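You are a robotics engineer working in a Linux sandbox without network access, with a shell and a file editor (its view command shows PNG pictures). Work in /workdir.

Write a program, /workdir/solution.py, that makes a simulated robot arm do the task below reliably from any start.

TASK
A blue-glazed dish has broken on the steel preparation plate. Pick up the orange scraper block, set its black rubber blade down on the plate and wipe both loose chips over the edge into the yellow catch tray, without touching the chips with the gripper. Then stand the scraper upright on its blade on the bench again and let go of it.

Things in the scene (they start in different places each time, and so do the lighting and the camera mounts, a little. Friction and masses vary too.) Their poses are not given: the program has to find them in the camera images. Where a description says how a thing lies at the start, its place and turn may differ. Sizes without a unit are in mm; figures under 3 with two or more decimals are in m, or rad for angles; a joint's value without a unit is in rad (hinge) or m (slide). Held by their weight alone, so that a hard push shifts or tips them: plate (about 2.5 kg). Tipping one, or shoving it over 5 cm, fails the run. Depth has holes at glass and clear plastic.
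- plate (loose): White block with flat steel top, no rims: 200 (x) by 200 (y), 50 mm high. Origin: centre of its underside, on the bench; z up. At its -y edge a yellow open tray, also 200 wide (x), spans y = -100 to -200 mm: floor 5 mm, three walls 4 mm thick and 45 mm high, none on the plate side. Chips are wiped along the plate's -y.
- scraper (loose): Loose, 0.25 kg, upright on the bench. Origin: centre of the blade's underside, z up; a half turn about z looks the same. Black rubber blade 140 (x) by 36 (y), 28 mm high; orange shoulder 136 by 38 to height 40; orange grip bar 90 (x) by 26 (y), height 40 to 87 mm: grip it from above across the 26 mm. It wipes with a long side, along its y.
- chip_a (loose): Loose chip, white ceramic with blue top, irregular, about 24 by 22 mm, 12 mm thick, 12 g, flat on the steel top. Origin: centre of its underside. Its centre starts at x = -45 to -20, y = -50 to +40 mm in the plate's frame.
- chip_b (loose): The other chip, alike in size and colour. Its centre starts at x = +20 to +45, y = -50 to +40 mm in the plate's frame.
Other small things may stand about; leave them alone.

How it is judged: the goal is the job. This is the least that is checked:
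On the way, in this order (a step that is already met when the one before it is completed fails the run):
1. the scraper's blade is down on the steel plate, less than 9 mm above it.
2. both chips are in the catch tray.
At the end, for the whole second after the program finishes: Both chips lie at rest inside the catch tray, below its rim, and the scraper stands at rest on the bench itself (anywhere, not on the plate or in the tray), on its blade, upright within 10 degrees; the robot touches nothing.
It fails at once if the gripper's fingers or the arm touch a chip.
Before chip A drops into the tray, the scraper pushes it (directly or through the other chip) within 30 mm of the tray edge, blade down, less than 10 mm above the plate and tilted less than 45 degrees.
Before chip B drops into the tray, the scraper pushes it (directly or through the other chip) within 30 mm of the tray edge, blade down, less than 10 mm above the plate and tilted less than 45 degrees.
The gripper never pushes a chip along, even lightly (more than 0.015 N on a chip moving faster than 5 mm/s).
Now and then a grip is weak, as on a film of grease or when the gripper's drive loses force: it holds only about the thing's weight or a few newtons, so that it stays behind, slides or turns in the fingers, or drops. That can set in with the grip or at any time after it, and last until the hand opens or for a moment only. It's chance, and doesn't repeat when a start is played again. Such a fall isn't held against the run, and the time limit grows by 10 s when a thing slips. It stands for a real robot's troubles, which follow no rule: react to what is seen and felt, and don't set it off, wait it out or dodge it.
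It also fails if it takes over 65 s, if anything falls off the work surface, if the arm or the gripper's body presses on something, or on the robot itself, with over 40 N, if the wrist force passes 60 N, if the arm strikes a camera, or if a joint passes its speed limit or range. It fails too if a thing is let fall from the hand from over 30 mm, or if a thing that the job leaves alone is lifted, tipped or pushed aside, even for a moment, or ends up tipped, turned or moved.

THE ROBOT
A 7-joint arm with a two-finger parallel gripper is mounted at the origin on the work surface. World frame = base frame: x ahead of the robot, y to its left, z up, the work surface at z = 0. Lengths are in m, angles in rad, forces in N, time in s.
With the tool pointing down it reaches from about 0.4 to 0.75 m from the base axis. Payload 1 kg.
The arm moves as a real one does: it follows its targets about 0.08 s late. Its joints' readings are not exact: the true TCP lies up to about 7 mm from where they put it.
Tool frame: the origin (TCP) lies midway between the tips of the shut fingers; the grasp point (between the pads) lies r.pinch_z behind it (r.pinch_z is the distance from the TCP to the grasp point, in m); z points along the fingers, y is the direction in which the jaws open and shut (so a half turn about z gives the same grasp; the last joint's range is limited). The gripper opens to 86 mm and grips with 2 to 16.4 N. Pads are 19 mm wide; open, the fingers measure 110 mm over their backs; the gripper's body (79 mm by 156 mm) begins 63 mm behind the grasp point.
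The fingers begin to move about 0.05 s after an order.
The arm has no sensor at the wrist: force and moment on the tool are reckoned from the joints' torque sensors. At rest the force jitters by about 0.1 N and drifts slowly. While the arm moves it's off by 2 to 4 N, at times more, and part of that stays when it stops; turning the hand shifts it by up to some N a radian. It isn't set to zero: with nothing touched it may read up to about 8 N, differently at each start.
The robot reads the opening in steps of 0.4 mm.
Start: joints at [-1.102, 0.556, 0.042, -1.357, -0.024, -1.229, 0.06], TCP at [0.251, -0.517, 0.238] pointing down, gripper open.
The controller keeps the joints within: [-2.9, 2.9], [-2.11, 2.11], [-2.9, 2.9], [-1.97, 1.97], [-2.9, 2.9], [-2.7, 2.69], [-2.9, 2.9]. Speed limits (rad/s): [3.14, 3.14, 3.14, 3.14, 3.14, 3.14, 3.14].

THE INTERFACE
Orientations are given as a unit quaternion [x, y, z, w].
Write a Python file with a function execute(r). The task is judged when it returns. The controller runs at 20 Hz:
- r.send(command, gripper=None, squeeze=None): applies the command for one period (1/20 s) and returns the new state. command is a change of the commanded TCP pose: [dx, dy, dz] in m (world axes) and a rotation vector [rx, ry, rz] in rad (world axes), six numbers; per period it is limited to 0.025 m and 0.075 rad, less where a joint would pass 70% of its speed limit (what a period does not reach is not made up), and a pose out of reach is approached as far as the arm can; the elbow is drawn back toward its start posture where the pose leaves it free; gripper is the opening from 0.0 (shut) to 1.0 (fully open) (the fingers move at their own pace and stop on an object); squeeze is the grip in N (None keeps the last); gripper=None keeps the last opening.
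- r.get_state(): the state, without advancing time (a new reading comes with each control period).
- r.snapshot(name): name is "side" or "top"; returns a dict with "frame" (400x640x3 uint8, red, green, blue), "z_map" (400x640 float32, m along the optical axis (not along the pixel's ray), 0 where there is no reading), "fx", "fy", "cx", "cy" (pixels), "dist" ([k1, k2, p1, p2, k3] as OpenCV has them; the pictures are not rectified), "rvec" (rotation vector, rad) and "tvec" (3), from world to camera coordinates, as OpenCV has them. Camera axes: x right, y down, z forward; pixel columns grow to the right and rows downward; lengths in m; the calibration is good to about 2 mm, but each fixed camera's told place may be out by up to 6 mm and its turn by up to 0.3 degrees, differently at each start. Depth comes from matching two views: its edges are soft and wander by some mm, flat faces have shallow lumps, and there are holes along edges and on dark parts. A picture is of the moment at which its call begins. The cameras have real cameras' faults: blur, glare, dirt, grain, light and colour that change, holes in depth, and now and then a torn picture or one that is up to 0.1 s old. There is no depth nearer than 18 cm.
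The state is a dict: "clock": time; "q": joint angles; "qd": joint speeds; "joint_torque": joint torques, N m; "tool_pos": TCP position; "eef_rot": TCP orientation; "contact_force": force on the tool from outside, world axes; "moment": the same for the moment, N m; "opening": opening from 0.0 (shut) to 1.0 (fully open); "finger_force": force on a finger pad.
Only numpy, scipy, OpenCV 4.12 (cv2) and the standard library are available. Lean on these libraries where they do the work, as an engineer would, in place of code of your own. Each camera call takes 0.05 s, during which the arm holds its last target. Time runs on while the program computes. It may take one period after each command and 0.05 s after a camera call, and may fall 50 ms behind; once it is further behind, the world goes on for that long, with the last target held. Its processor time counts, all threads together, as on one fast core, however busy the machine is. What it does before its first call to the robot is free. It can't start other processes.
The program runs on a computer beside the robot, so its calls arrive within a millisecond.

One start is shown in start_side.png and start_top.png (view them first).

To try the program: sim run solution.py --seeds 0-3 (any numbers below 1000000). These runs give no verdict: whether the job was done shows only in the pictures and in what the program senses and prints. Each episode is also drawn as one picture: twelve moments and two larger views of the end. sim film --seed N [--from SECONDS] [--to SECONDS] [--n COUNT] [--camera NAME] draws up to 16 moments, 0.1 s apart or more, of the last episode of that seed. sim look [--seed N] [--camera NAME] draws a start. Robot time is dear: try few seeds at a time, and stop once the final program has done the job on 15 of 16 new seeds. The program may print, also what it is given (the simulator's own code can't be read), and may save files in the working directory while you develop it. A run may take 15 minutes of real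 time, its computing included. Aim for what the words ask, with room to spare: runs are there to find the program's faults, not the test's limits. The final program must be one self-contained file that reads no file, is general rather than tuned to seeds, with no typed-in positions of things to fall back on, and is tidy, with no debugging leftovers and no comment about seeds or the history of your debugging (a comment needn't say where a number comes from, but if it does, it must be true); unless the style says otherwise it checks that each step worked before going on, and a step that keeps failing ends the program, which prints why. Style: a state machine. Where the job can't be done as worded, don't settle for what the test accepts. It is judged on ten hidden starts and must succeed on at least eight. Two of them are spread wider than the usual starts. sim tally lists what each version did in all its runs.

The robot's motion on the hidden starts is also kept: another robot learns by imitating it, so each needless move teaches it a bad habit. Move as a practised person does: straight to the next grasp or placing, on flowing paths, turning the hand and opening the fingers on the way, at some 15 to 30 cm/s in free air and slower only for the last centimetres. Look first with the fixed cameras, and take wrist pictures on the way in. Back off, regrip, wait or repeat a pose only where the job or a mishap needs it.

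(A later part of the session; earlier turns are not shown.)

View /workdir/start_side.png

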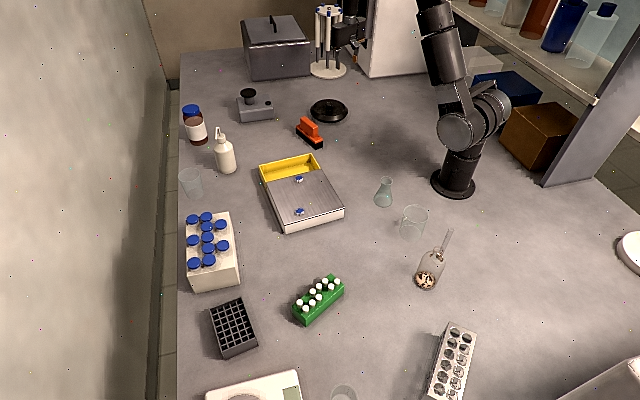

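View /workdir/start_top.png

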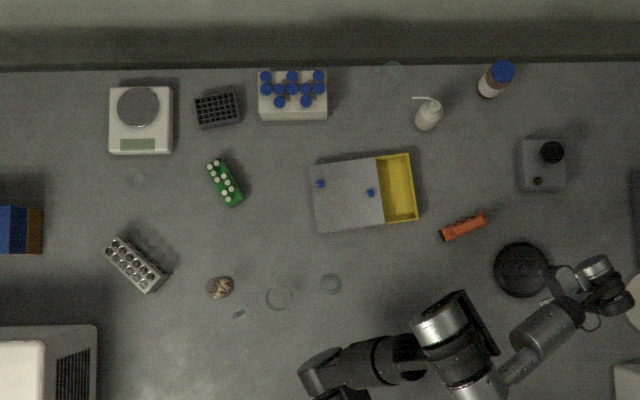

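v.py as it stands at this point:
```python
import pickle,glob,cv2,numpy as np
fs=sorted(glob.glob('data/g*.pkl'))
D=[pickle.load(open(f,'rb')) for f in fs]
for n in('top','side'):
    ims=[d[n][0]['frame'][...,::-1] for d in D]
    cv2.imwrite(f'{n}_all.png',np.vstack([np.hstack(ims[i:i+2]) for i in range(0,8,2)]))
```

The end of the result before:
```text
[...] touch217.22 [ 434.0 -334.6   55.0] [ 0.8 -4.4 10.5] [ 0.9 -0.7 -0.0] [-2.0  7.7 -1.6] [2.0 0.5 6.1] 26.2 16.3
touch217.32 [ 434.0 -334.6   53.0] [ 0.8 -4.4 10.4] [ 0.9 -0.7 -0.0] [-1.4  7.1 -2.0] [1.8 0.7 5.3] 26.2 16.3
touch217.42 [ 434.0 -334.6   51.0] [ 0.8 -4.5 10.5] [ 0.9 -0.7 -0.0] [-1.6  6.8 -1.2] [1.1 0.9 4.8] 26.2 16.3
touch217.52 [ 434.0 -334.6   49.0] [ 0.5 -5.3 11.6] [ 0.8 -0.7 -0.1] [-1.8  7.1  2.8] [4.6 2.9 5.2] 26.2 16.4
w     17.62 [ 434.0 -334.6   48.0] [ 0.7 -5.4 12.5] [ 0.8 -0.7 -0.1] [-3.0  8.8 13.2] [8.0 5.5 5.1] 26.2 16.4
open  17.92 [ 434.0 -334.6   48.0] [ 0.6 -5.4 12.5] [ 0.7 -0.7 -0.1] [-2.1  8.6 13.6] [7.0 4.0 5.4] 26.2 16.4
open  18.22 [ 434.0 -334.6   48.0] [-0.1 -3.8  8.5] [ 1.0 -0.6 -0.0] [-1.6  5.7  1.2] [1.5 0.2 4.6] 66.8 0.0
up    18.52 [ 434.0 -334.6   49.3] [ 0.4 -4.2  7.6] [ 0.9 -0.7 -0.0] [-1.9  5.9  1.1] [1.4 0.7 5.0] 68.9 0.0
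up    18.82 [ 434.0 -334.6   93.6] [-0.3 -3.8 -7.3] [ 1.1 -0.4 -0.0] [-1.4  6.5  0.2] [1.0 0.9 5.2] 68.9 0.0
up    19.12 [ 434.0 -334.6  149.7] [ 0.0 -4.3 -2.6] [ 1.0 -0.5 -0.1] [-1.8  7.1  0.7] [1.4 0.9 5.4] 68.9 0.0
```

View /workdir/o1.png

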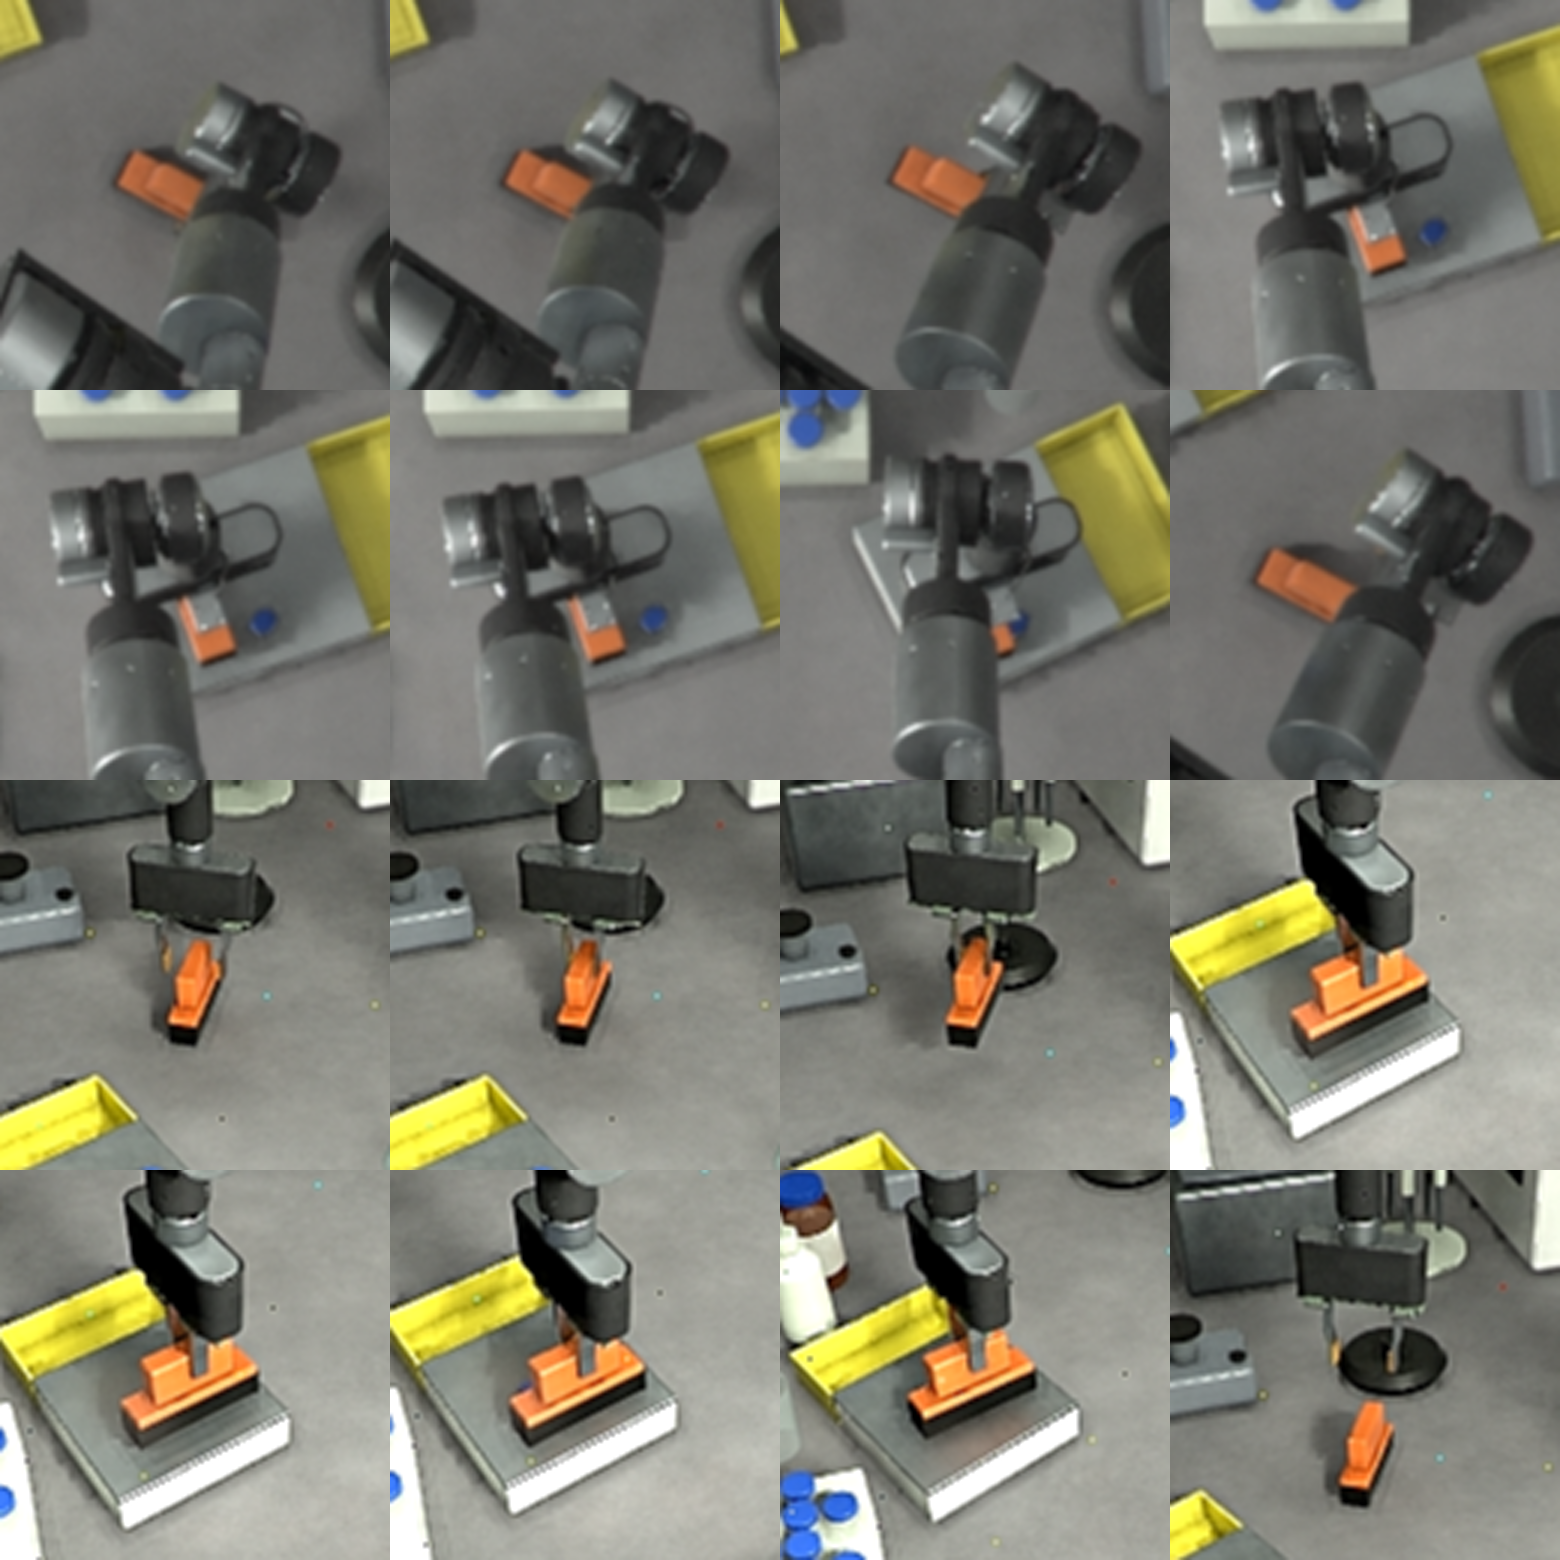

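```bash
cd /workdir; cat > solution.py <<'E'
"""Wipe two chips off the steel plate into the catch tray with the scraper.

The fixed cameras find plate, chips, scraper and clutter; a state machine (class Job) does
the rest. The blade is set on the plate by touch and the pressure is then taken off, since
rubber that is pressed down drags the loose plate along.

A hand pose is [x, y, z, tilt_x, tilt_y, yaw]: the TCP, and the turn of a frame whose z axis
points up the fingers, so that it is parallel to the frame of the scraper it holds.
"""
from collections import deque, namedtuple

import cv2
import numpy as np
from scipy.optimize import least_squares
from scipy.spatial.transform import Rotation


def box(half_x, y0, y1, z0, z1):
    return np.array([[x, y, z] for x in (-half_x, half_x) for y in (y0, y1) for z in (z0, z1)])


# Things, in their own frames (m).
PLATE_HALF, PLATE_TOP = 0.100, 0.050
BLADE_HALF_LENGTH, BLADE_HALF_WIDTH = 0.070, 0.018
CHIP_RADIUS, CHIP_HEIGHT = 0.013, 0.012
PLATE = box(PLATE_HALF, -PLATE_HALF, PLATE_HALF, 0.0, PLATE_TOP)
TRAY = box(PLATE_HALF, -0.200, -PLATE_HALF, 0.0, 0.045)
BLADE = box(BLADE_HALF_LENGTH, -BLADE_HALF_WIDTH, BLADE_HALF_WIDTH, 0.0, 0.028)
SHOULDER = box(0.068, -0.019, 0.019, 0.028, 0.040)
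BAR = box(0.045, -0.013, 0.013, 0.040, 0.087)

# Robot.
PERIOD = 0.05
START_TARGET = (0.251, -0.517, 0.238)  # the controller's first target; the arm sags below it
MAX_STEP, MAX_TURN = 0.0245, 0.074     # per period
WRIST_RANGE = 2.6                      # hand yaw either side of the arm's own direction
REACH = (0.42, 0.70)
JAW_SPAN, SQUEEZE = 0.086, 16.4
HAND = (box(0.016, -0.034, 0.034, -0.006, 0.075), box(0.040, -0.080, 0.080, 0.072, 0.200))

# Motion.
FREE_SPEED, NEAR_SPEED, WIPE_SPEED, TOUCH_SPEED = 0.28, 0.16, 0.14, 0.025
ACCELERATION = 0.9
TURN_RADIUS = 0.20     # path length that one radian of hand turn counts for
JAW_OPEN = 0.066
GRIP_HEIGHT = 0.051    # TCP above the blade's underside
CLEARANCE = 0.018      # blade above whatever it is carried over
LANDING_GAP = 0.017    # blade behind the rearmost chip
SKIM = 0.0015          # blade above its touching height during a stroke
ENTRY = 0.005          # blade above the plate when it comes in over the back edge
OVERRUN = 0.007        # blade's face past the tray edge; its middle stays over the plate
ONE_STROKE_SPAN = 0.110

TIME_LIMIT = 62.0
COLOURED = 0.17        # least colour score of a pixel that counts as orange, yellow or blue
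UP = np.array([0.0, 0.0, 1.0])


class GiveUp(Exception):
    """The job cannot be finished."""


class Dropped(Exception):
    """The scraper has left the fingers."""


class Slipped(Exception):
    """The scraper is still in the fingers, but weakly or askew."""


class Bumped(Exception):
    """The hand or the scraper has run into something."""


# ------------------------------------------------------------------------------ geometry

class Frame(namedtuple("Frame", "R p")):
    """A rigid pose."""

    @staticmethod
    def of(pose):
        tilt = cv2.Rodrigues(np.array([pose[3], pose[4], 0.0]))[0]
        turn = cv2.Rodrigues(np.array([0.0, 0.0, pose[5]]))[0]
        return Frame(tilt @ turn, np.array(pose[:3], float))

    def out(self, points):
        return np.asarray(points) @ self.R.T + self.p

    def into(self, points):
        return (np.asarray(points) - self.p) @ self.R

    @property
    def tilt(self):
        return np.arccos(np.clip(self.R[2, 2], -1.0, 1.0))

    @property
    def pose(self):
        axis = np.cross(UP, self.R[:, 2])
        lean = axis * self.tilt / max(np.linalg.norm(axis), 1e-9)
        flat = cv2.Rodrigues(-lean)[0] @ self.R
        return np.r_[self.p, lean[:2], np.arctan2(flat[1, 0], flat[0, 0])]


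def upright(x, y, z, yaw):
    return np.array([x, y, z, 0.0, 0.0, yaw])


def raised(pose, height):
    return pose + np.r_[0.0, 0.0, height, 0.0, 0.0, 0.0]


def nearest_turn(yaw, to, period=np.pi):
    """The angle equal to `yaw`, up to whole periods, that is nearest `to`."""
    return to + (yaw - to + period / 2) % period - period / 2


def azimuth(point):
    return np.arctan2(point[1], point[0])


def box_distance(points, corners):
    """Signed distance from points to an axis-aligned box."""
    excess = np.maximum(corners[0] - points, points - corners[-1])
    return np.linalg.norm(np.maximum(excess, 0.0), axis=1) + np.minimum(excess.max(axis=1), 0.0)


# ---------------------------------------------------------------------------- perception

class Camera:
    """A fixed camera, its told pose corrected so that the bench it sees is the plane z = 0."""

    def __init__(self, shot):
        self.K = np.array([[shot["fx"], 0, shot["cx"]], [0, shot["fy"], shot["cy"]], [0, 0, 1]])
        self.dist = np.asarray(shot["dist"], float)
        self.R = cv2.Rodrigues(np.asarray(shot["rvec"], float))[0]
        self.origin = -self.R.T @ np.ravel(shot["tvec"])
        self.size = np.array(shot["z_map"].shape[::-1])
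        pixels = np.dstack(np.meshgrid(*map(np.arange, self.size))).astype(np.float32)
        flat = cv2.undistortPoints(pixels.reshape(-1, 1, 2), self.K, self.dist)
        rays = cv2.convertPointsToHomogeneous(flat).reshape(*pixels.shape[:2], 3)

        depth = shot["z_map"][::4, ::4]
        points = (rays[::4, ::4] * depth[..., None]) @ self.R + self.origin
        self.bench = ((depth > 0) & (abs(points[..., 2]) < 0.02)
                      & (abs(points[..., 0] - 0.5) < 0.35) & (abs(points[..., 1]) < 0.6))
        points = points[self.bench]
        for _ in range(4):
            terms = np.c_[points[:, :2] - self.origin[:2], np.ones(len(points))]
            plane = np.linalg.lstsq(terms, points[:, 2], rcond=None)[0]
            error = points[:, 2] - terms @ plane
            points = points[abs(error) < 2.5 * error.std()]
        self.R = self.R @ cv2.Rodrigues(np.array([plane[1], -plane[0], 0.0]))[0]
        self.origin[2] -= plane[2]
        self.rays = rays @ self.R.astype(np.float32)

    def project(self, points):
        local = (points - self.origin) @ self.R.T
        return cv2.projectPoints(local, np.zeros(3), np.zeros(3), self.K, self.dist)[0][:, 0]

    def window(self, points, margin):
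        """Rows and columns of the pixels round the points' image."""
        image = self.project(points)
        low = np.clip(image.min(axis=0) - margin, 0, self.size - 1).astype(int)
        high = np.clip(image.max(axis=0) + margin, 0, self.size - 1).astype(int)
        return np.mgrid[low[1]:high[1] + 1, low[0]:high[0] + 1].reshape(2, -1)

    def inside(self, corners, v, u):
        """How far pixels lie inside the outline of a convex solid (negative outside)."""
        outline = self.project(corners)
        outline = outline[cv2.convexHull(outline.astype(np.float32), returnPoints=False)[:, 0]]
        edges = np.roll(outline, -1, axis=0) - outline
        nx, ny = np.array([-edges[:, 1], edges[:, 0]]) / (np.hypot(*edges.T) + 1e-9)
        offset = nx * outline[:, 0] + ny * outline[:, 1]
        return (np.outer(nx, u) + np.outer(ny, v) - offset[:, None]).min(axis=0)

    def cover(self, corners, v, u):
        return 0.5 + 0.5 * np.tanh(self.inside(corners, v, u) / 1.3)

    def on_level(self, v, u, z):
        rays = self.rays[v, u]
        return self.origin + rays * ((z - self.origin[2]) / rays[:, 2])[:, None]


class View:
    """One picture: depth, and colour scores white-balanced on the grey bench."""

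    def __init__(self, camera, shot):
        self.camera, self.depth = camera, shot["z_map"]
        grey = np.maximum(np.median(shot["frame"][::4, ::4][camera.bench], axis=0), 1.0)
        gains = grey.mean() / grey if grey.max() < 235 else np.ones(3)
        planes = cv2.split(cv2.GaussianBlur(shot["frame"], (5, 5), 0.7))
        red, green, blue = (plane * np.float32(gain) for plane, gain in zip(planes, gains))
        level = np.maximum(np.maximum(red, green), blue) + np.float32(0.3 * min(grey.mean(), 110))
        warm, lime = (red - green) / level, (green - blue) / level
        self.orange = np.minimum(1.5 * warm, warm + lime) - np.maximum(lime - 1.5 * warm, 0)
        self.yellow = lime + np.minimum(warm, 0) - 0.5 * np.maximum(warm, 0)
        self.blue = -lime - 0.5 * warm

    def points(self, v, u):
        """World points of those pixels that have a depth."""
        depth = self.depth[v, u]
        return (self.camera.origin + self.camera.rays[v, u] * depth[:, None])[depth > 0]


def blobs(mask, least):
    """Rows and columns of each connected patch of at least `least` pixels."""
    _, labels, stats, _ = cv2.connectedComponentsWithStats(mask.astype(np.uint8))
    for label in np.flatnonzero(stats[1:, 4] >= least) + 1:
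        x, y, width, height, _ = stats[label]
        v, u = np.nonzero(labels[y:y + height, x:x + width] == label)
        yield v + y, u + x


def soft_mask(score):
    strong = score[score > COLOURED]
    typical = np.median(strong) if len(strong) else 1.0
    return np.clip((score / typical - 0.15) / 0.7, 0.0, 1.0)


def fit_plate(view, guess):
    """Match the tray's outline to the yellow pixels; None if they disagree."""
    camera = view.camera
    v, u = camera.window(guess.out(TRAY), 7)[:, ::3]
    seen = soft_mask(view.yellow[v, u])

    def frame(x):
        return Frame.of(guess.pose + upright(x[0], x[1], 0.0, x[2]))

    def residual(x):
        plate = frame(x)
        tray = camera.cover(plate.out(TRAY), v, u)
        return tray * (1.0 - camera.cover(plate.out(PLATE), v, u)) - seen

    fit = least_squares(residual, np.zeros(3), method="lm", x_scale=[1, 1, 10], ftol=1e-2)
    return frame(fit.x) if 2 * fit.cost < 0.12 * seen.sum() else None


def find_plate(view):
    """The tray is a yellow 2:1 rectangle; the plate lies on its raised side."""
    for v, u in blobs(view.yellow > COLOURED, 600):
        rim = view.camera.on_level(v, u, TRAY[-1, 2])[:, :2]
        centre, size, angle = cv2.minAreaRect(rim.astype(np.float32))
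        if not (0.17 < max(size) < 0.25 and 0.07 < min(size) < 0.15):
            continue
        yaw = np.radians(angle) + (np.pi / 2 if size[0] < size[1] else 0.0)
        guesses = []
        for turn in (yaw, yaw - np.pi):
            origin = Frame.of(upright(*centre, 0.0, turn)).out([0.0, -TRAY[:, 1].mean(), 0.0])
            guess = Frame.of(upright(*origin, turn))
            heights = view.points(*view.camera.window(guess.out(PLATE * [0.6, 0.6, 1]), 0))[:, 2]
            guesses.append((np.sum(abs(heights - PLATE_TOP) < 0.015), guess))
        plate = fit_plate(view, max(guesses, key=lambda pair: pair[0])[1])
        if plate is not None:
            return plate
    return None


def find_chips(view, plate):
    """(x, y) in the plate's frame of the blue-topped chips that lie on the plate."""
    found = []
    for v, u in blobs(view.blue > COLOURED, 12):
        top = view.camera.on_level(v, u, PLATE_TOP + CHIP_HEIGHT)
        place = plate.into(np.average(top, axis=0, weights=view.blue[v, u]))[:2]
        points = view.points(v, u)
        on_top = len(points) == 0 or abs(np.median(points[:, 2]) - PLATE_TOP - 0.005) < 0.025
        if abs(place).max() > PLATE_HALF or not on_top:
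            continue
        if np.ptp(top, axis=0).max() > 3.2 * CHIP_RADIUS:  # two chips side by side
            along = np.linalg.eigh(np.cov(plate.into(top)[:, :2].T))[1][:, 1] * CHIP_RADIUS
            found += [(len(v) / 2, place + along), (len(v) / 2, place - along)]
        else:
            found.append((len(v), place))
    return [place for _, place in sorted(found, key=lambda pair: -pair[0])[:2]]


def count_in_tray(view, plate):
    """Chips seen from above on the tray's floor, whichever side up."""
    camera = view.camera
    floor = plate.out(box(0.092, -0.192, -0.105, 0.015, 0.015) + [0.0, 1e-4, 0.0])
    v, u = camera.window(floor, 0)
    within = camera.inside(floor, v, u) > 0
    v, u = v[within], u[within]
    other = np.zeros(view.depth.shape, bool)
    other[v, u] = view.yellow[v, u] < 0.5 * np.median(view.yellow[v, u])
    sizes = [len(rows) for rows, columns in blobs(other, 10)
             if np.all(view.points(rows, columns)[:, 2] < PLATE_TOP + CHIP_HEIGHT)]
    return sum(2 if size > 95 else 1 for size in sizes)


def fit_scraper(views, guess, hand=None, standing=False):
    """Match shoulder and bar to the orange pixels' outline and depth.

    Pixels behind the hand or the arm are left out. `standing` keeps the guess's height and
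    tilt. Returns the pose and the share of the outline that does not match.
    """
    pivot = np.array([0.0, 0.0, 0.045])
    solid = guess.out(np.vstack([SHOULDER, BAR]))
    data = []
    for view in views:
        camera = view.camera
        v, u = camera.window(solid, 9)
        v, u = v[(v + u) % 2 == 0], u[(v + u) % 2 == 0]
        seen, depth = soft_mask(view.orange[v, u]), view.depth[v, u]
        nearest = ((solid - camera.origin) @ camera.R[2]).min()
        keep = ~((depth > 0) & (depth < nearest - 0.03))
        for part in HAND if hand is not None else ():
            keep &= camera.inside(hand.out(part), v, u) < 0
        v, u, seen = v[keep], u[keep], seen[keep]
        if seen.sum() > 30:
            data.append((camera, v, u, seen, view.points(v[seen > 0.8], u[seen > 0.8])))
    if not data:
        return guess, np.inf
    free = [0, 1, 5] if standing else list(range(6))

    def frame(x):
        change = np.zeros(6)
        change[free] = x
        R = cv2.Rodrigues(change[3:] * 15.0)[0] @ guess.R
        return Frame(R, guess.out(pivot) + change[:3] - R @ pivot)

    def outline_error(scraper):
        return np.concatenate([np.maximum(camera.cover(scraper.out(SHOULDER), v, u),
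                                          camera.cover(scraper.out(BAR), v, u)) - seen
                               for camera, v, u, seen, _ in data])

    cloud = np.vstack([item[4] for item in data])

    def residual(x):
        scraper = frame(x)
        local = scraper.into(cloud)
        gap = np.minimum(box_distance(local, SHOULDER), box_distance(local, BAR))
        return np.r_[outline_error(scraper), 0.3 * np.arctan(gap / 0.006), x * 40.0]

    fit = least_squares(residual, np.zeros(len(free)), method="lm", x_scale=0.01, ftol=1e-2,
                        max_nfev=12 * len(free))
    scraper = frame(fit.x)
    return scraper, np.sum(outline_error(scraper) ** 2) / sum(item[3].sum() for item in data)


def scraper_guesses(view):
    """An upright pose for each orange patch within reach that has the scraper's size."""
    for v, u in blobs(view.orange > COLOURED, 150):
        points = view.points(v, u)
        if len(points) < 60:
            continue
        centre = np.median(points, axis=0)
        points = points[np.linalg.norm(points - centre, axis=1) < 0.09]
        if len(points) < 60 or centre[0] < 0.15 or not 0.3 < np.hypot(*centre[:2]) < 0.82:
            continue
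        spread, axes = np.linalg.eigh(np.cov(points[:, :2].T))
        if spread[1] > 0.02 ** 2 and centre[2] < 0.16:
            base = max(np.percentile(points[:, 2], 85) - BAR[-1, 2], 0.0)
            yield Frame.of(upright(*centre[:2], base, azimuth(axes[:, 1])))


class BenchMap:
    """Heights of all but the scraper and the robot, and where the bench is bare."""

    CELL, CORNER, SHAPE = 0.005, np.array([0.10, -0.75]), (180, 300)
    GLASS_HEIGHT, ROBOT_HEIGHT = 0.13, 0.21
    SPINE = np.linspace(-0.055, 0.055, 5)  # points along the blade that stand for its footprint

    def __init__(self, view, plate, scraper):
        camera = view.camera
        z = cv2.medianBlur(np.float32(camera.origin[2] + camera.rays[..., 2] * view.depth), 5)
        holes = cv2.medianBlur(np.uint8(view.depth == 0), 5) > 0
        robot = cv2.dilate(np.uint8((z > self.ROBOT_HEIGHT) & ~holes & (z < 1.0)), np.ones((9, 9))) > 0
        own = scraper.out(np.vstack([BLADE, BAR]))
        v, u = camera.window(own, 5)
        within = camera.inside(own, v, u) > -5
        z[v[within], u[within]], holes[v[within], u[within]] = 0.0, False

        solid = (z > 0.015) & (z < self.ROBOT_HEIGHT) & ~holes & ~robot & (view.depth > 0)
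        v, u = np.nonzero(solid)
        points = [camera.on_level(v, u, z[v, u])]
        for v, u in blobs(holes & ~robot, 170):
            points.append(camera.on_level(v, u, self.GLASS_HEIGHT / 2) * [1, 1, 2])
        points = np.vstack(points)
        local = plate.into(points)
        known = (abs(local[:, 0]) < 0.11) & (abs(local[:, 1] + 0.05) < 0.16)
        heights = np.zeros(self.SHAPE, np.float32)
        np.maximum.at(heights, self.cells(points[~known]), points[~known, 2])
        self.clutter = self.grown(heights, 0.035)

        grid = np.dstack(np.mgrid[:self.SHAPE[0], :self.SHAPE[1]]) * self.CELL + self.CORNER
        self.grid = grid.reshape(-1, 2)
        floor = np.c_[self.grid, np.zeros(len(self.grid))]
        local = plate.into(floor).reshape(*self.SHAPE, 3)
        on_plate = (abs(local[..., 0]) < PLATE_HALF) & (abs(local[..., 1] + 0.05) < 0.15)
        heights[on_plate] = np.where(local[on_plate, 1] > -PLATE_HALF, PLATE_TOP + CHIP_HEIGHT, PLATE_TOP)
        self.heights = self.grown(heights, 0.040)

        pixels = camera.project(floor).astype(np.float32).reshape(*self.SHAPE, 2)
        bare = cv2.remap(np.uint8((abs(z) < 0.015) & ~holes), pixels, None, cv2.INTER_NEAREST)
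        self.room = cv2.distanceTransform(bare * (heights == 0), cv2.DIST_L2, 5) * self.CELL
        self.headroom = cv2.distanceTransform(np.uint8(heights < 0.09), cv2.DIST_L2, 5) * self.CELL

    def cells(self, points):
        index = np.rint((points[..., :2] - self.CORNER) / self.CELL).astype(int)
        index = np.clip(index, 0, np.array(self.SHAPE) - 1)
        return index[..., 0], index[..., 1]

    def grown(self, heights, radius):
        size = 2 * round(radius / self.CELL) + 1
        return cv2.dilate(heights, cv2.getStructuringElement(cv2.MORPH_ELLIPSE, (size, size)))

    def under(self, layer, xy, yaw):
        """A layer's values along the blade, for each place and turn."""
        along = np.stack([np.cos(yaw), np.sin(yaw)], axis=-1)
        return layer[self.cells(xy[:, None] + self.SPINE[:, None] * along[..., None, :])]

    def free_spot(self, near):
        """The nearest (x, y, yaw) with room for the scraper and the open hand."""
        radius = np.hypot(*self.grid.T)
        xy = self.grid[(REACH[0] < radius) & (radius < REACH[1]) & (self.room.ravel() > 0.055)
                       & (self.headroom.ravel() > 0.11)][::3]
        options = []
        for turn in np.radians([0, -20, 20, -45, 45, -90, 90]):
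            yaw = near[5] + turn
            fits = ((self.under(self.room, xy, np.array(yaw)).min(axis=1) > 0.045)
                    & (abs(yaw - azimuth(xy.T)) < WRIST_RANGE))
            cost = np.linalg.norm(xy[fits] - near[:2], axis=1) + 0.08 * abs(turn)
            if len(cost):
                options.append((cost.min(), *xy[fits][cost.argmin()], yaw))
        if not options:
            raise GiveUp("there is no free place on the bench for the scraper")
        return min(options)[1:]


# -------------------------------------------------------------------------------- motion

def trajectory(start, legs, rounding=0.06):
    """Poses, one per period, along legs of (pose, speed) with rounded corners.

    Returns the poses and, for each, the number of the leg it is on.
    """
    scale = np.r_[1.0, 1.0, 1.0, [TURN_RADIUS] * 3]
    knots = np.array([start] + [pose for pose, _ in legs]) * scale
    lengths = np.maximum(np.linalg.norm(np.diff(knots, axis=0), axis=1), 1e-9)
    ends = np.r_[0.0, np.cumsum(lengths)]
    s = np.linspace(0.0, ends[-1], int(ends[-1] / 0.0005) + 3)
    path = np.array([np.interp(s, ends, column) for column in knots.T]).T
    headings = np.diff(knots, axis=0) / lengths[:, None]
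    for i in range(1, len(legs)):
        before = lengths[i - 1] * (0.9 if i == 1 else 0.5)
        after = lengths[i] * (0.9 if i == len(legs) - 1 else 0.5)
        before, after = min(before, rounding), min(after, rounding)
        near = (s > ends[i] - before) & (s < ends[i] + after)
        t = ((s[near] - ends[i] + before) / (before + after))[:, None]
        path[near] = knots[i] - (1 - t) ** 2 * before * headings[i - 1] + t ** 2 * after * headings[i]
    leg = np.clip(np.searchsorted(ends, s) - 1, 0, len(legs) - 1)

    steps = np.maximum(np.linalg.norm(np.diff(path, axis=0), axis=1), 1e-9)
    bend = np.linalg.norm(np.diff(np.diff(path, axis=0) / steps[:, None], axis=0), axis=1) / steps[1:]
    limit = np.array([speed for _, speed in legs])[leg] ** 2
    limit = np.r_[0.0, np.minimum(limit[1:-1], 1.5 * ACCELERATION / (bend + 1e-6)), 0.0]
    gain = 2 * ACCELERATION * np.r_[0.0, np.cumsum(steps)]
    forward = np.minimum.accumulate(limit - gain) + gain
    backward = np.minimum.accumulate((limit + gain)[::-1])[::-1] - gain
    speed = np.sqrt(np.maximum(np.minimum(forward, backward), 1e-8))
    times = np.r_[0.0, np.cumsum(2 * steps / (speed[1:] + speed[:-1]))]
    ticks = np.arange(1, np.ceil(times[-1] / PERIOD) + 1) * PERIOD
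    poses = np.array([np.interp(ticks, times, column) for column in path.T]).T / scale
    return poses, leg[np.minimum(np.searchsorted(times, ticks), len(leg) - 1)]


class Arm:
    """Sends absolute hand poses and keeps the recent readings."""

    def __init__(self, robot):
        self.robot = robot
        self.past = deque(maxlen=12)
        self.note(robot.get_state())
        self.target = upright(*START_TARGET, self.hand.pose[5])
        if np.linalg.norm(self.target[:3] - self.hand.p) > 0.02:
            self.target = self.hand.pose

    def note(self, state):
        R = Rotation.from_quat(state["eef_rot"]).as_matrix() * [1, -1, -1]
        self.hand = Frame(R, np.array(state["tool_pos"]))
        self.force = np.array(state["contact_force"])
        self.gap = state["opening"] * JAW_SPAN
        self.pinch, self.clock = state["finger_force"], state["clock"]
        self.past.append((self.hand, self.force))
        if self.clock > TIME_LIMIT + 10.0:
            raise GiveUp("time is up")

    def step(self, pose=None, jaws=None):
        change = np.zeros(6) if pose is None else pose - self.target
        change /= max(1.0, np.linalg.norm(change[:3]) / MAX_STEP, np.linalg.norm(change[3:]) / MAX_TURN)
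        turn = Frame.of(self.target + change).R @ Frame.of(self.target).R.T
        self.target = self.target + change
        command = np.r_[change[:3], Rotation.from_matrix(turn).as_rotvec()]
        opening = None if jaws is None else jaws / JAW_SPAN
        self.note(self.robot.send(command, gripper=opening, squeeze=SQUEEZE))

    def usual_force(self):
        """The force reading a moment ago, which stands for its drifting zero."""
        return np.median([force for _, force in list(self.past)[:-2] or self.past], axis=0)

    def jolt(self):
        return self.force - self.usual_force()

    def halt(self):
        """Stop where the hand is, so that it presses on nothing."""
        self.step(np.r_[self.hand.p, self.target[3:]])

    def settle(self, pose):
        """Wait for the hand to reach a pose; make up what the controller has left out."""
        for tick in range(16):
            error = self.hand.pose - pose
            error[5] = nearest_turn(error[5], 0.0, 2 * np.pi)
            if np.linalg.norm(error[:3]) < 0.004 and np.linalg.norm(error[3:]) < 0.03:
                return True
            if tick >= 5:
                self.target = self.target + 0.25 * error
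            self.step(pose)
        return False


# ------------------------------------------------------------------------------- the job

class Job:
    """Each state does one step, checks it, and returns the next state."""

    TRIES = {"survey": 6, "reach": 6, "grip": 6, "carry": 8, "stow": 5, "regrip": 4, "check": 3}

    def __init__(self, robot):
        self.robot, self.arm = robot, Arm(robot)
        self.cameras = {}
        self.plate = self.scraper = self.map = None
        self.chips = []        # those still on the plate, in its frame
        self.stroke = None     # blade's middle at the start and at the end, in the plate's frame
        self.holding = False
        self.offset = np.zeros(3)  # where the blade is seen, less where a true grip puts it
        self.touch_force = None

    def run(self):
        state, visits = self.survey, {}
        while state is not None:
            name = state.__name__
            visits[name] = visits.get(name, 0) + 1
            if visits[name] > self.TRIES.get(name, np.inf):
                raise GiveUp(f"the step '{name}' keeps failing")
            try:
                state = state()
            except (Dropped, Slipped, Bumped) as mishap:
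                print(f"{self.arm.clock:.1f} s, {name}: {mishap}")
                self.arm.halt()
                if isinstance(mishap, Dropped) or not self.holding:
                    state = self.back_off
                else:
                    state = self.regrip

    # Sensing

    def view(self, name):
        shot = self.robot.snapshot(name)
        if name not in self.cameras:
            self.cameras[name] = Camera(shot)
        self.arm.note(self.robot.get_state())
        return View(self.cameras[name], shot)

    def locate_scraper(self, views):
        """The scraper's pose, however it lies, or None."""
        hand, fits = self.arm.hand, []
        for guess in (guess for view in views for guess in scraper_guesses(view)):
            fits.append(fit_scraper(views, guess, hand))
            if fits[-1][1] < 0.12:
                break
        scraper, error = min(fits, key=lambda fit: fit[1], default=(None, np.inf))
        if error > 0.25:
            return None
        if scraper.tilt < 0.12:
            for level in (0.0, PLATE_TOP):
                if abs(scraper.p[2] - level) < 0.008:
                    guess = Frame.of(upright(*scraper.p[:2], level, scraper.pose[5]))
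                    return fit_scraper(views, guess, hand, standing=True)[0]
        return scraper

    def feel_grip(self):
        if self.holding and self.arm.gap < 0.018:
            self.holding = False
            raise Dropped("the scraper has left the fingers")

    def see_grip(self):
        """Where the blade is against a true grip, its tilt, and the picture; None if unseen."""
        hands = [hand for hand, _ in list(self.arm.past)[-3:]]  # a picture may be 0.1 s old
        view = self.view("side")
        expected = [Frame(hand.R, hand.out(-GRIP_HEIGHT * UP)) for hand in hands]
        seen, error = fit_scraper([view], expected[-1], hands[-1])
        if error > 0.3:
            return None
        offset = min((seen.p - place.p for place in expected), key=np.linalg.norm)
        return offset, seen.tilt, view

    def check_grip(self):
        """Raise Slipped if the grip is weak, or if two pictures show the scraper out of place."""
        if self.arm.pinch < 0.5 * SQUEEZE:
            raise Slipped("the grip has lost its force")
        for _ in range(2):
            sight = self.see_grip()
            self.feel_grip()
            if sight is not None and sight[0][2] > -0.008 and sight[1] < 0.14:
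                return sight
        raise Slipped("the scraper has moved in the fingers")

    # Moving

    def follow(self, legs, jaws=None, look_at=None, touch=None):
        """Move along the legs, watching grip and force.

        `look_at`: check the grip by camera on the way, once the TCP is this high.
        `touch`: stop, and return True, when the last leg meets this upward force.
        """
        arm = self.arm
        poses, on_leg = trajectory(arm.target, legs)
        creeping = 0
        for pose, leg in zip(poses, on_leg):
            arm.step(pose, jaws)
            self.feel_grip()
            creeping += leg == len(legs) - 1
            jolt = arm.jolt()
            if touch is not None and leg >= len(legs) - 2:
                if jolt[2] > (touch if creeping > 2 else 8.0):
                    return True
            if np.linalg.norm(jolt) > 14.0:
                raise Bumped("unexpected contact")
            if look_at is not None and arm.hand.p[2] > look_at:
                look_at = None
                self.check_grip()
        return False

    def legs_over(self, start, end):
        """Legs from one pose to another, arched over what stands between."""
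        share = np.linspace(0.0, 1.0, 25)
        poses = start + share[:, None] * (end - start)
        needed = self.map.under(self.map.heights, poses[:, :2], poses[:, 5]).max(axis=1)
        poses[:, 2] = np.maximum(poses[:, 2], needed + CLEARANCE + GRIP_HEIGHT)
        outline = np.r_[np.c_[share, poses[:, 2]], [[0.0, -1.0], [1.0, -1.0]]]
        corners = np.sort(cv2.convexHull(outline.astype(np.float32), returnPoints=False)[:, 0])
        return [(poses[i], FREE_SPEED) for i in corners if i < len(share)]

    def on_plate(self, xy, height, offset=0.0):
        """The hand pose that puts the blade's middle at a place over the plate."""
        x, y, z = self.plate.out([*xy, PLATE_TOP + height + GRIP_HEIGHT]) - offset
        return upright(x, y, z, self.wipe_yaw())

    def wipe_yaw(self):
        return nearest_turn(self.plate.pose[5], azimuth(self.plate.p))

    def plan_stroke(self):
        """One stroke for all chips if the blade spans them, else one that spares the other."""
        def stroke(chips, middle):
            xs, ys = np.array(chips).T
            start_y = ys.max() + CHIP_RADIUS + LANDING_GAP + BLADE_HALF_WIDTH
            drift = np.clip(0.0, -0.072 - xs.min(), 0.072 - xs.max())  # away from the tray's walls
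            end_y = -PLATE_HALF - OVERRUN + BLADE_HALF_WIDTH
            return np.array([[middle, start_y], [middle + drift, end_y]])

        xs = [chip[0] for chip in self.chips]
        span = np.ptp(xs)
        if span <= ONE_STROKE_SPAN:
            slack = max(0.040 - span / 2, 0.0)
            middle = (min(xs) + max(xs)) / 2
            return stroke(self.chips, middle - np.clip(middle, -slack, slack))
        inward = min(0.035, span - BLADE_HALF_LENGTH - CHIP_RADIUS - 0.018)
        options = [stroke([chip], chip[0] - np.sign(chip[0] - np.mean(xs)) * inward)
                   for chip in self.chips]

        def cost(option):
            poses = np.linspace(*(self.on_plate(xy, 0.0) for xy in option), 8)
            tallest = self.map.under(self.map.clutter, poses[:, :2], poses[:, 5]).max()
            return (tallest > PLATE_TOP - 0.01) + np.linalg.norm(poses[0, :2] - self.arm.hand.p[:2])

        return min(options, key=cost)

    def set_down(self, spot, level):
        """Carry the scraper to (x, y, yaw) and lower it until it stands."""
        arm = self.arm
        rest = upright(*spot[:2], level + GRIP_HEIGHT, spot[2])
        legs = self.legs_over(raised(arm.target, 0.02), raised(rest, 0.03))
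        return legs, rest

    # States

    def survey(self):
        """Find everything, with the arm out of the cameras' way."""
        top, side = self.view("top"), self.view("side")
        plate = find_plate(top)
        if plate is None:
            print("the tray is not in sight")
            return self.survey
        if self.map is None:
            other = fit_plate(side, plate)
            if other is not None:  # the two cameras' errors are split evenly
                half = (other.out(TRAY).mean(axis=0) - plate.out(TRAY).mean(axis=0)) / 2
                top.camera.origin += half
                side.camera.origin -= half
                plate = Frame(plate.R, plate.p + half)
        chips = find_chips(top, plate)
        scraper = self.locate_scraper([top, side])
        if scraper is None or (self.map is None and len(chips) < 2):
            print("the scraper is not found upright" if scraper is None else "a chip is not in sight")
            return self.survey
        self.plate, self.chips, self.scraper = plate, chips, scraper
        self.map = BenchMap(top, plate, scraper)
        return self.reach

    def reach(self):
        """Bring the open fingers down round the grip bar."""
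        arm, scraper = self.arm, self.scraper
        if scraper.tilt > 0.7:
            raise GiveUp("the scraper has fallen over, and its bar cannot be gripped")
        grasp = Frame(scraper.R, scraper.out(GRIP_HEIGHT * UP)).pose
        yaws = nearest_turn(grasp[5], azimuth(grasp)) + np.pi * np.array([-1, 0, 1])
        grasp[5] = min(yaws[abs(yaws - azimuth(grasp)) < WRIST_RANGE],
                       key=lambda yaw: abs(yaw - arm.target[5]) + 1.5 * abs(yaw - self.wipe_yaw()))
        back = np.r_[scraper.R[:, 2], 0.0, 0.0, 0.0]
        legs = [(grasp + 0.045 * back, FREE_SPEED), (grasp, NEAR_SPEED)]
        if np.linalg.norm(arm.target[:2] - grasp[:2]) > 0.03:
            above = grasp + 0.095 * back
            middle = (arm.target + above) / 2
            middle[:2] *= max(1.0, REACH[0] / np.hypot(*middle[:2]))
            legs = [(middle, FREE_SPEED), (above, FREE_SPEED)] + legs
        self.follow(legs, jaws=JAW_OPEN)
        return self.grip if arm.settle(grasp) else self.back_off

    def grip(self):
        arm, firm = self.arm, 0
        for _ in range(16):
            arm.step(jaws=0.0)
            firm = firm + 1 if arm.pinch > 0.7 * SQUEEZE else 0
            if firm == 2:
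                break
        if not 0.022 < arm.gap < 0.033:
            raise Dropped("the fingers have not closed on the bar")
        if firm < 2:
            print(f"{arm.clock:.1f} s, grip: the grip is weak")
            self.let_go()
            return self.grip
        self.holding = True
        return self.carry if self.chips else self.stow

    def lift_legs(self, end):
        """Legs that lift the scraper and take it to a pose, and the height for a look."""
        start = self.arm.target
        legs = self.legs_over(raised(start, 0.035) * [1, 1, 1, 0, 0, 1], end)
        return legs, start[2] + 0.022

    def carry(self):
        """Take the scraper behind the chips and lower its blade to the plate."""
        self.stroke = self.plan_stroke()
        start = self.stroke[0]
        legs, look_at = self.lift_legs(self.on_plate(start, CHIP_HEIGHT + CLEARANCE))
        if start[1] - BLADE_HALF_WIDTH > PLATE_HALF - 0.015:
            self.follow(legs + [(self.on_plate(start, ENTRY), NEAR_SPEED)], look_at=look_at)
            return self.enter
        legs.append((self.on_plate(start, 0.008), NEAR_SPEED))
        return self.land(legs, start, look_at)

    def enter(self):
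        """There is no room behind the chip: come in level over the plate's back edge."""
        self.check_grip()
        inside = np.array([self.stroke[0, 0], PLATE_HALF - 0.008])
        self.follow([(self.on_plate(inside, ENTRY), 0.07)])
        return self.land([], inside)

    def land(self, legs, xy, look_at=None):
        legs = legs + [(self.on_plate(xy, -0.010), TOUCH_SPEED)]
        if not self.follow(legs, look_at=look_at, touch=2.5):
            raise Slipped("the blade has not met the plate")
        if self.arm.hand.p[2] > self.on_plate(xy, 0.008)[2]:
            raise Slipped("the blade has landed too soon")
        return self.wipe

    def wipe(self):
        """Take the pressure off the blade and draw it to the tray."""
        arm = self.arm
        free, touching = arm.usual_force(), arm.hand.p[2]
        level = touching + SKIM

        def skim(pose):
            """Hold the TCP at `level` as measured, against the joints' friction."""
            lift = np.clip(0.6 * (level - arm.hand.p[2]), -0.002, 0.002)
            arm.step(np.r_[pose[:2], level + lift, pose[3:]])
            self.feel_grip()

        start = arm.target.copy()
        skim(start)
        offset = self.check_grip()[0] * [1, 1, 0]
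        for _ in range(8):
            if arm.force[2] - free[2] < 2.0:
                break
            skim(start)
        first, last = (self.on_plate(xy, 0.0, offset) for xy in self.stroke)
        start[2] = first[2]
        ahead = (last - first) / np.linalg.norm(last - first)
        join = first + ahead * ((start - first) @ ahead + 0.025)
        for pose in trajectory(start, [(join, WIPE_SPEED), (last, WIPE_SPEED)])[0]:
            skim(pose)
            rub = arm.force - free
            if rub[2] > 3.5:
                level = min(level + 0.0004, touching + 0.005)
            if -rub @ ahead[:3] > 12.0:
                raise Bumped("the blade is stuck")
        skim(last)
        skim(last)
        self.chips = find_chips(self.check_grip()[2], self.plate)
        return self.carry if self.chips else self.stow

    def stow(self):
        """Stand the scraper on the nearest free piece of bench."""
        x, y, yaw = self.map.free_spot(self.arm.target)
        rest = upright(x, y, GRIP_HEIGHT, yaw)
        legs, look_at = self.lift_legs(raised(rest, 0.04))
        self.lower(legs, rest, look_at)
        return self.release

    def lower(self, legs, rest, look_at=None):
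        legs = legs + [(raised(rest, 0.008), NEAR_SPEED), (raised(rest, -0.012), TOUCH_SPEED)]
        if not self.follow(legs, look_at=look_at, touch=4.0):
            raise Dropped("the blade has not met the surface")
        self.arm.halt()

    def let_go(self):
        self.holding = False
        for _ in range(12):
            self.arm.step(jaws=JAW_OPEN)
            if self.arm.gap > 0.05:
                return
        raise GiveUp("the fingers do not open")

    def release(self):
        self.let_go()
        self.follow([(raised(self.arm.target, 0.085), FREE_SPEED)])
        return self.check

    def check(self):
        """The plate must be clear and the scraper upright on the bench."""
        top, side = self.view("top"), self.view("side")
        scraper = self.locate_scraper([side, top])
        standing = scraper is not None and scraper.tilt < 0.12 and abs(scraper.p[2]) < 0.003
        if find_chips(top, self.plate) or find_chips(side, self.plate) or not standing:
            print(f"{self.arm.clock:.1f} s, check: the job is not finished")
            return self.stand_aside
        print(f"done: plate clear, {count_in_tray(top, self.plate)} chip(s) seen in the tray, "
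              "scraper upright on the bench")
        return None

    def regrip(self):
        raise GiveUp("todo")

    def back_off(self):
        raise GiveUp("todo")

    def stand_aside(self):
        raise GiveUp("todo")


def execute(r):
    try:
        Job(r).run()
    except GiveUp as reason:
        print(f"gave up: {reason}")
E
cat > t2.py <<'E'
from solution import *
import pickle,glob,time
np.set_printoptions(precision=1,suppress=True,linewidth=150,floatmode='fixed')
U=np.array([1e3]*3+[57.3]*3)
def hand(s): return Frame(Rotation.from_quat(s['eef_rot']).as_matrix()*[1,-1,-1],s['tool_pos'])
for f in sorted(glob.glob('data/g*.pkl')):
    d=pickle.load(open(f,'rb'))
    class R:
        def get_state(s):return d['state']
        def snapshot(s,n):return d[n][0]
    j=Job(R());t=time.process_time();n=j.survey();t=time.process_time()-t
    V=[j.view('top'),j.view('side')]
    print(n.__name__,'%.2f'%t,j.plate.pose*U,j.scraper.pose*U,np.array(j.chips).ravel()*1e3,np.array(find_chips(V[1],j.plate)).ravel()*1e3)
    for vs in ([V[0]],[V[1]],V):
        t=time.process_time();s,e=fit_scraper(vs,list(scraper_guesses(V[0]))[0]);print('    ',(s.pose-j.scraper.pose)*U,'%.2f %.0fms'%(e,(time.process_time()-t)*1e3),[len(list(scraper_guesses(v))) for v in vs])
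    t=time.process_time();print('   spot',np.array(j.map.free_spot(j.on_plate([0,-.09],0)))*U[[0,1,5]],time.process_time()-t)
for f in sorted(glob.glob('data/p*.pkl')):
    L,S,*_=pickle.load(open(f,'rb'));c=Camera(S[0][2]['side'])
    for tag,s,o in S[2:-1]:
        h=hand(s);t=time.process_time();v=View(c,o['side']);t1=time.process_time();g=Frame(h.R,h.out(-.061*UP));r,e=fit_scraper([v],g,h)
        print(tag,(r.pose-g.pose)*U,'%.2f'%e,(t1-t)*1e3//1,(time.process_time()-t1)*1e3//1)
E
OMP_NUM_THREADS=1 OPENBLAS_NUM_THREADS=1 python3 t2.py
```

```text
reach 0.24 [615.7 -43.4   0.0   0.0   0.0   3.3] [ 458.5 -356.7    0.0    0.0    0.0   81.2] [-19.1  66.5  43.7 -59.0] [-15.2  63.2  46.8 -62.8]
     [-2.4  0.8  1.4 -1.0  1.9 -0.7] 0.01 22ms [1]
     [ 5.6 -9.1  1.7 -4.7 -4.8  1.3] 0.06 18ms [2]
     [ 0.1 -0.5  1.4 -1.4 -0.2 -0.2] 0.05 30ms [1, 2]
   spot [ 610.0 -315.0    3.3] 0.007774992000000092
reach 0.23 [523.6 -55.5   0.0   0.0   0.0 -16.1] [ 496.1 -417.9    0.0    0.0    0.0 -178.8] [-29.0 -55.7  35.6 -62.6] [ 36.9 -65.4 -27.7 -58.8]
     [-1.1  3.2 -2.7  4.1  0.4  0.0] 0.02 25ms [1]
     [ 1.3 -2.0 -0.1 -0.6  0.5 -0.1] 0.02 22ms [1]
     [-0.4  3.2 -0.6  3.8  0.5 -0.0] 0.03 35ms [1, 1]
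   spot [ 455.0 -310.0  -16.1] 0.005910368999999971
reach 0.21 [627.6  21.6   0.0   0.0   0.0  18.2] [ 435.5 -335.8    0.0    0.0    0.0   59.8] [ 23.7  12.9 -58.6  -0.0] [-57.7  -4.7  25.0   8.4]
     [-3.1  1.4 -0.6  1.0  3.1  0.4] 0.01 23ms [1]
     [-2.7  0.4  0.8  0.7  4.3 -1.9] 0.04 20ms [1]
     [-3.3  1.1  0.3  0.6  3.8 -0.2] 0.03 36ms [1, 1]
   spot [ 650.0 -250.0   18.2] 0.007695196000000015
reach 0.20 [512.9 103.1   0.0   0.0   0.0 -19.6] [ 424.6 -244.6    0.0    0.0    0.0  120.6] [-70.6  39.5  31.6 -16.1] [-70.9  35.8  30.6 -17.6]
     [ 2.8  1.7 -1.3  2.5 -4.9  0.4] 0.01 37ms [1]
     [ 0.7  0.9 -1.0  1.4  0.1 -1.2] 0.01 24ms [1]
     [ 0.3  0.2 -1.9  1.3 -0.5 -0.1] 0.02 47ms [1, 1]
   spot [ 410.0 -135.0  -19.6] 0.007379621000000114
reach 0.23 [576.7  10.0   0.0   0.0   0.0  -8.8] [460.5 295.7   0.0   0.0   0.0 148.2] [-46.9  41.9 -46.3 -22.4] [-46.8  38.4 -46.7 -26.1]
     [-0.9 -0.5 -2.5 -2.1 -0.1 -0.3] 0.01 26ms [1]
     [ -7.8 -18.7  -4.6 -20.9  11.1   0.3] 0.04 42ms [1]
     [-2.3 -3.9 -1.9 -4.5  2.7 -0.1] 0.12 46ms [1, 1]
   spot [ 635.0 -265.0   -8.8] 0.006339957999999868
reach 0.22 [579.9  40.0   0.0   0.0   0.0 -16.9] [ 571.0 -287.1    0.0    0.0    0.0   83.5] [-14.7   1.5  49.6  -1.9] [ 48.8  -3.1 -15.2  -0.5]
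     [-2.9  0.1 -2.2  0.1  2.5 -0.5] 0.02 24ms [1]
     [ 2.7 -4.2 -2.0 -0.3 -1.2  0.3] 0.05 25ms [2]
     [-1.4 -0.2 -2.3  0.7  1.8 -0.3] 0.04 32ms [1, 2]
   spot [ 475.0 -195.0  -16.9] 0.0057699940000000005
reach 0.23 [440.5  71.2   0.0   0.0   0.0  -4.6] [511.9 452.5   0.0   0.0   0.0 153.3] [  0.8 -18.0  39.5 -55.0] [  1.1 -17.9  39.5 -55.0]
     [-3.7 -3.9 -0.2 -3.5  2.0  0.4] 0.02 23ms [1]
     [-0.2 -0.8 -1.1 -1.1  0.8 -0.2] 0.02 32ms [3]
     [-1.3 -2.0 -2.0 -1.9  1.1 -0.1] 0.02 45ms [1, 3]
   spot [ 435.0 -195.0   -4.6] 0.009327732000000033
reach 0.21 [462.6  61.6   0.0   0.0   0.0 -10.7] [ 455.2 -359.5    0.0    0.0    0.0 -159.5] [69.3 53.0  6.9 75.5] [70.5 52.0  7.1 75.0]
     [-1.3  3.4 -2.2  3.6  1.0  0.1] 0.02 24ms [1]
     [ 1.2 -4.2 -1.1  0.5 -0.6  0.9] 0.02 23ms [1]
     [-0.5  3.6  0.6  3.8  0.4  0.3] 0.02 34ms [1, 1]
   spot [ 415.0 -195.0  -10.7] 0.007170638999999923
grip [ 1.9  1.6 -1.0  0.4  0.6  0.5] 0.02 8.0 12.0
lift [ 1.1  3.1 -1.1  3.3  0.3  0.8] 0.02 6.0 11.0
hover [ 5.6  6.7 -0.6  1.3  1.1 -1.4] 0.04 5.0 17.0
touch [ 4.5  4.0 -1.3  0.7  1.2  0.6] 0.06 5.0 14.0
wiped [ 3.7  5.1 -0.4  1.6  2.5 -1.4] 0.04 5.0 17.0
grip [ 4.4  4.3 -3.8  3.1  0.7 -2.5] 0.05 5.0 13.0
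lift [ 2.9  2.4 -2.9  2.2  1.3 -1.4] 0.04 5.0 13.0
hover [ 8.7  2.1 -1.8  3.3  0.8 -1.7] 0.05 5.0 19.0
touch [ 8.9  2.6 -1.0  3.9  0.8 -1.0] 0.06 5.0 19.0
wiped [ 6.3 -2.6 -1.2 -0.5  2.0 -3.1] 0.08 6.0 19.0
```

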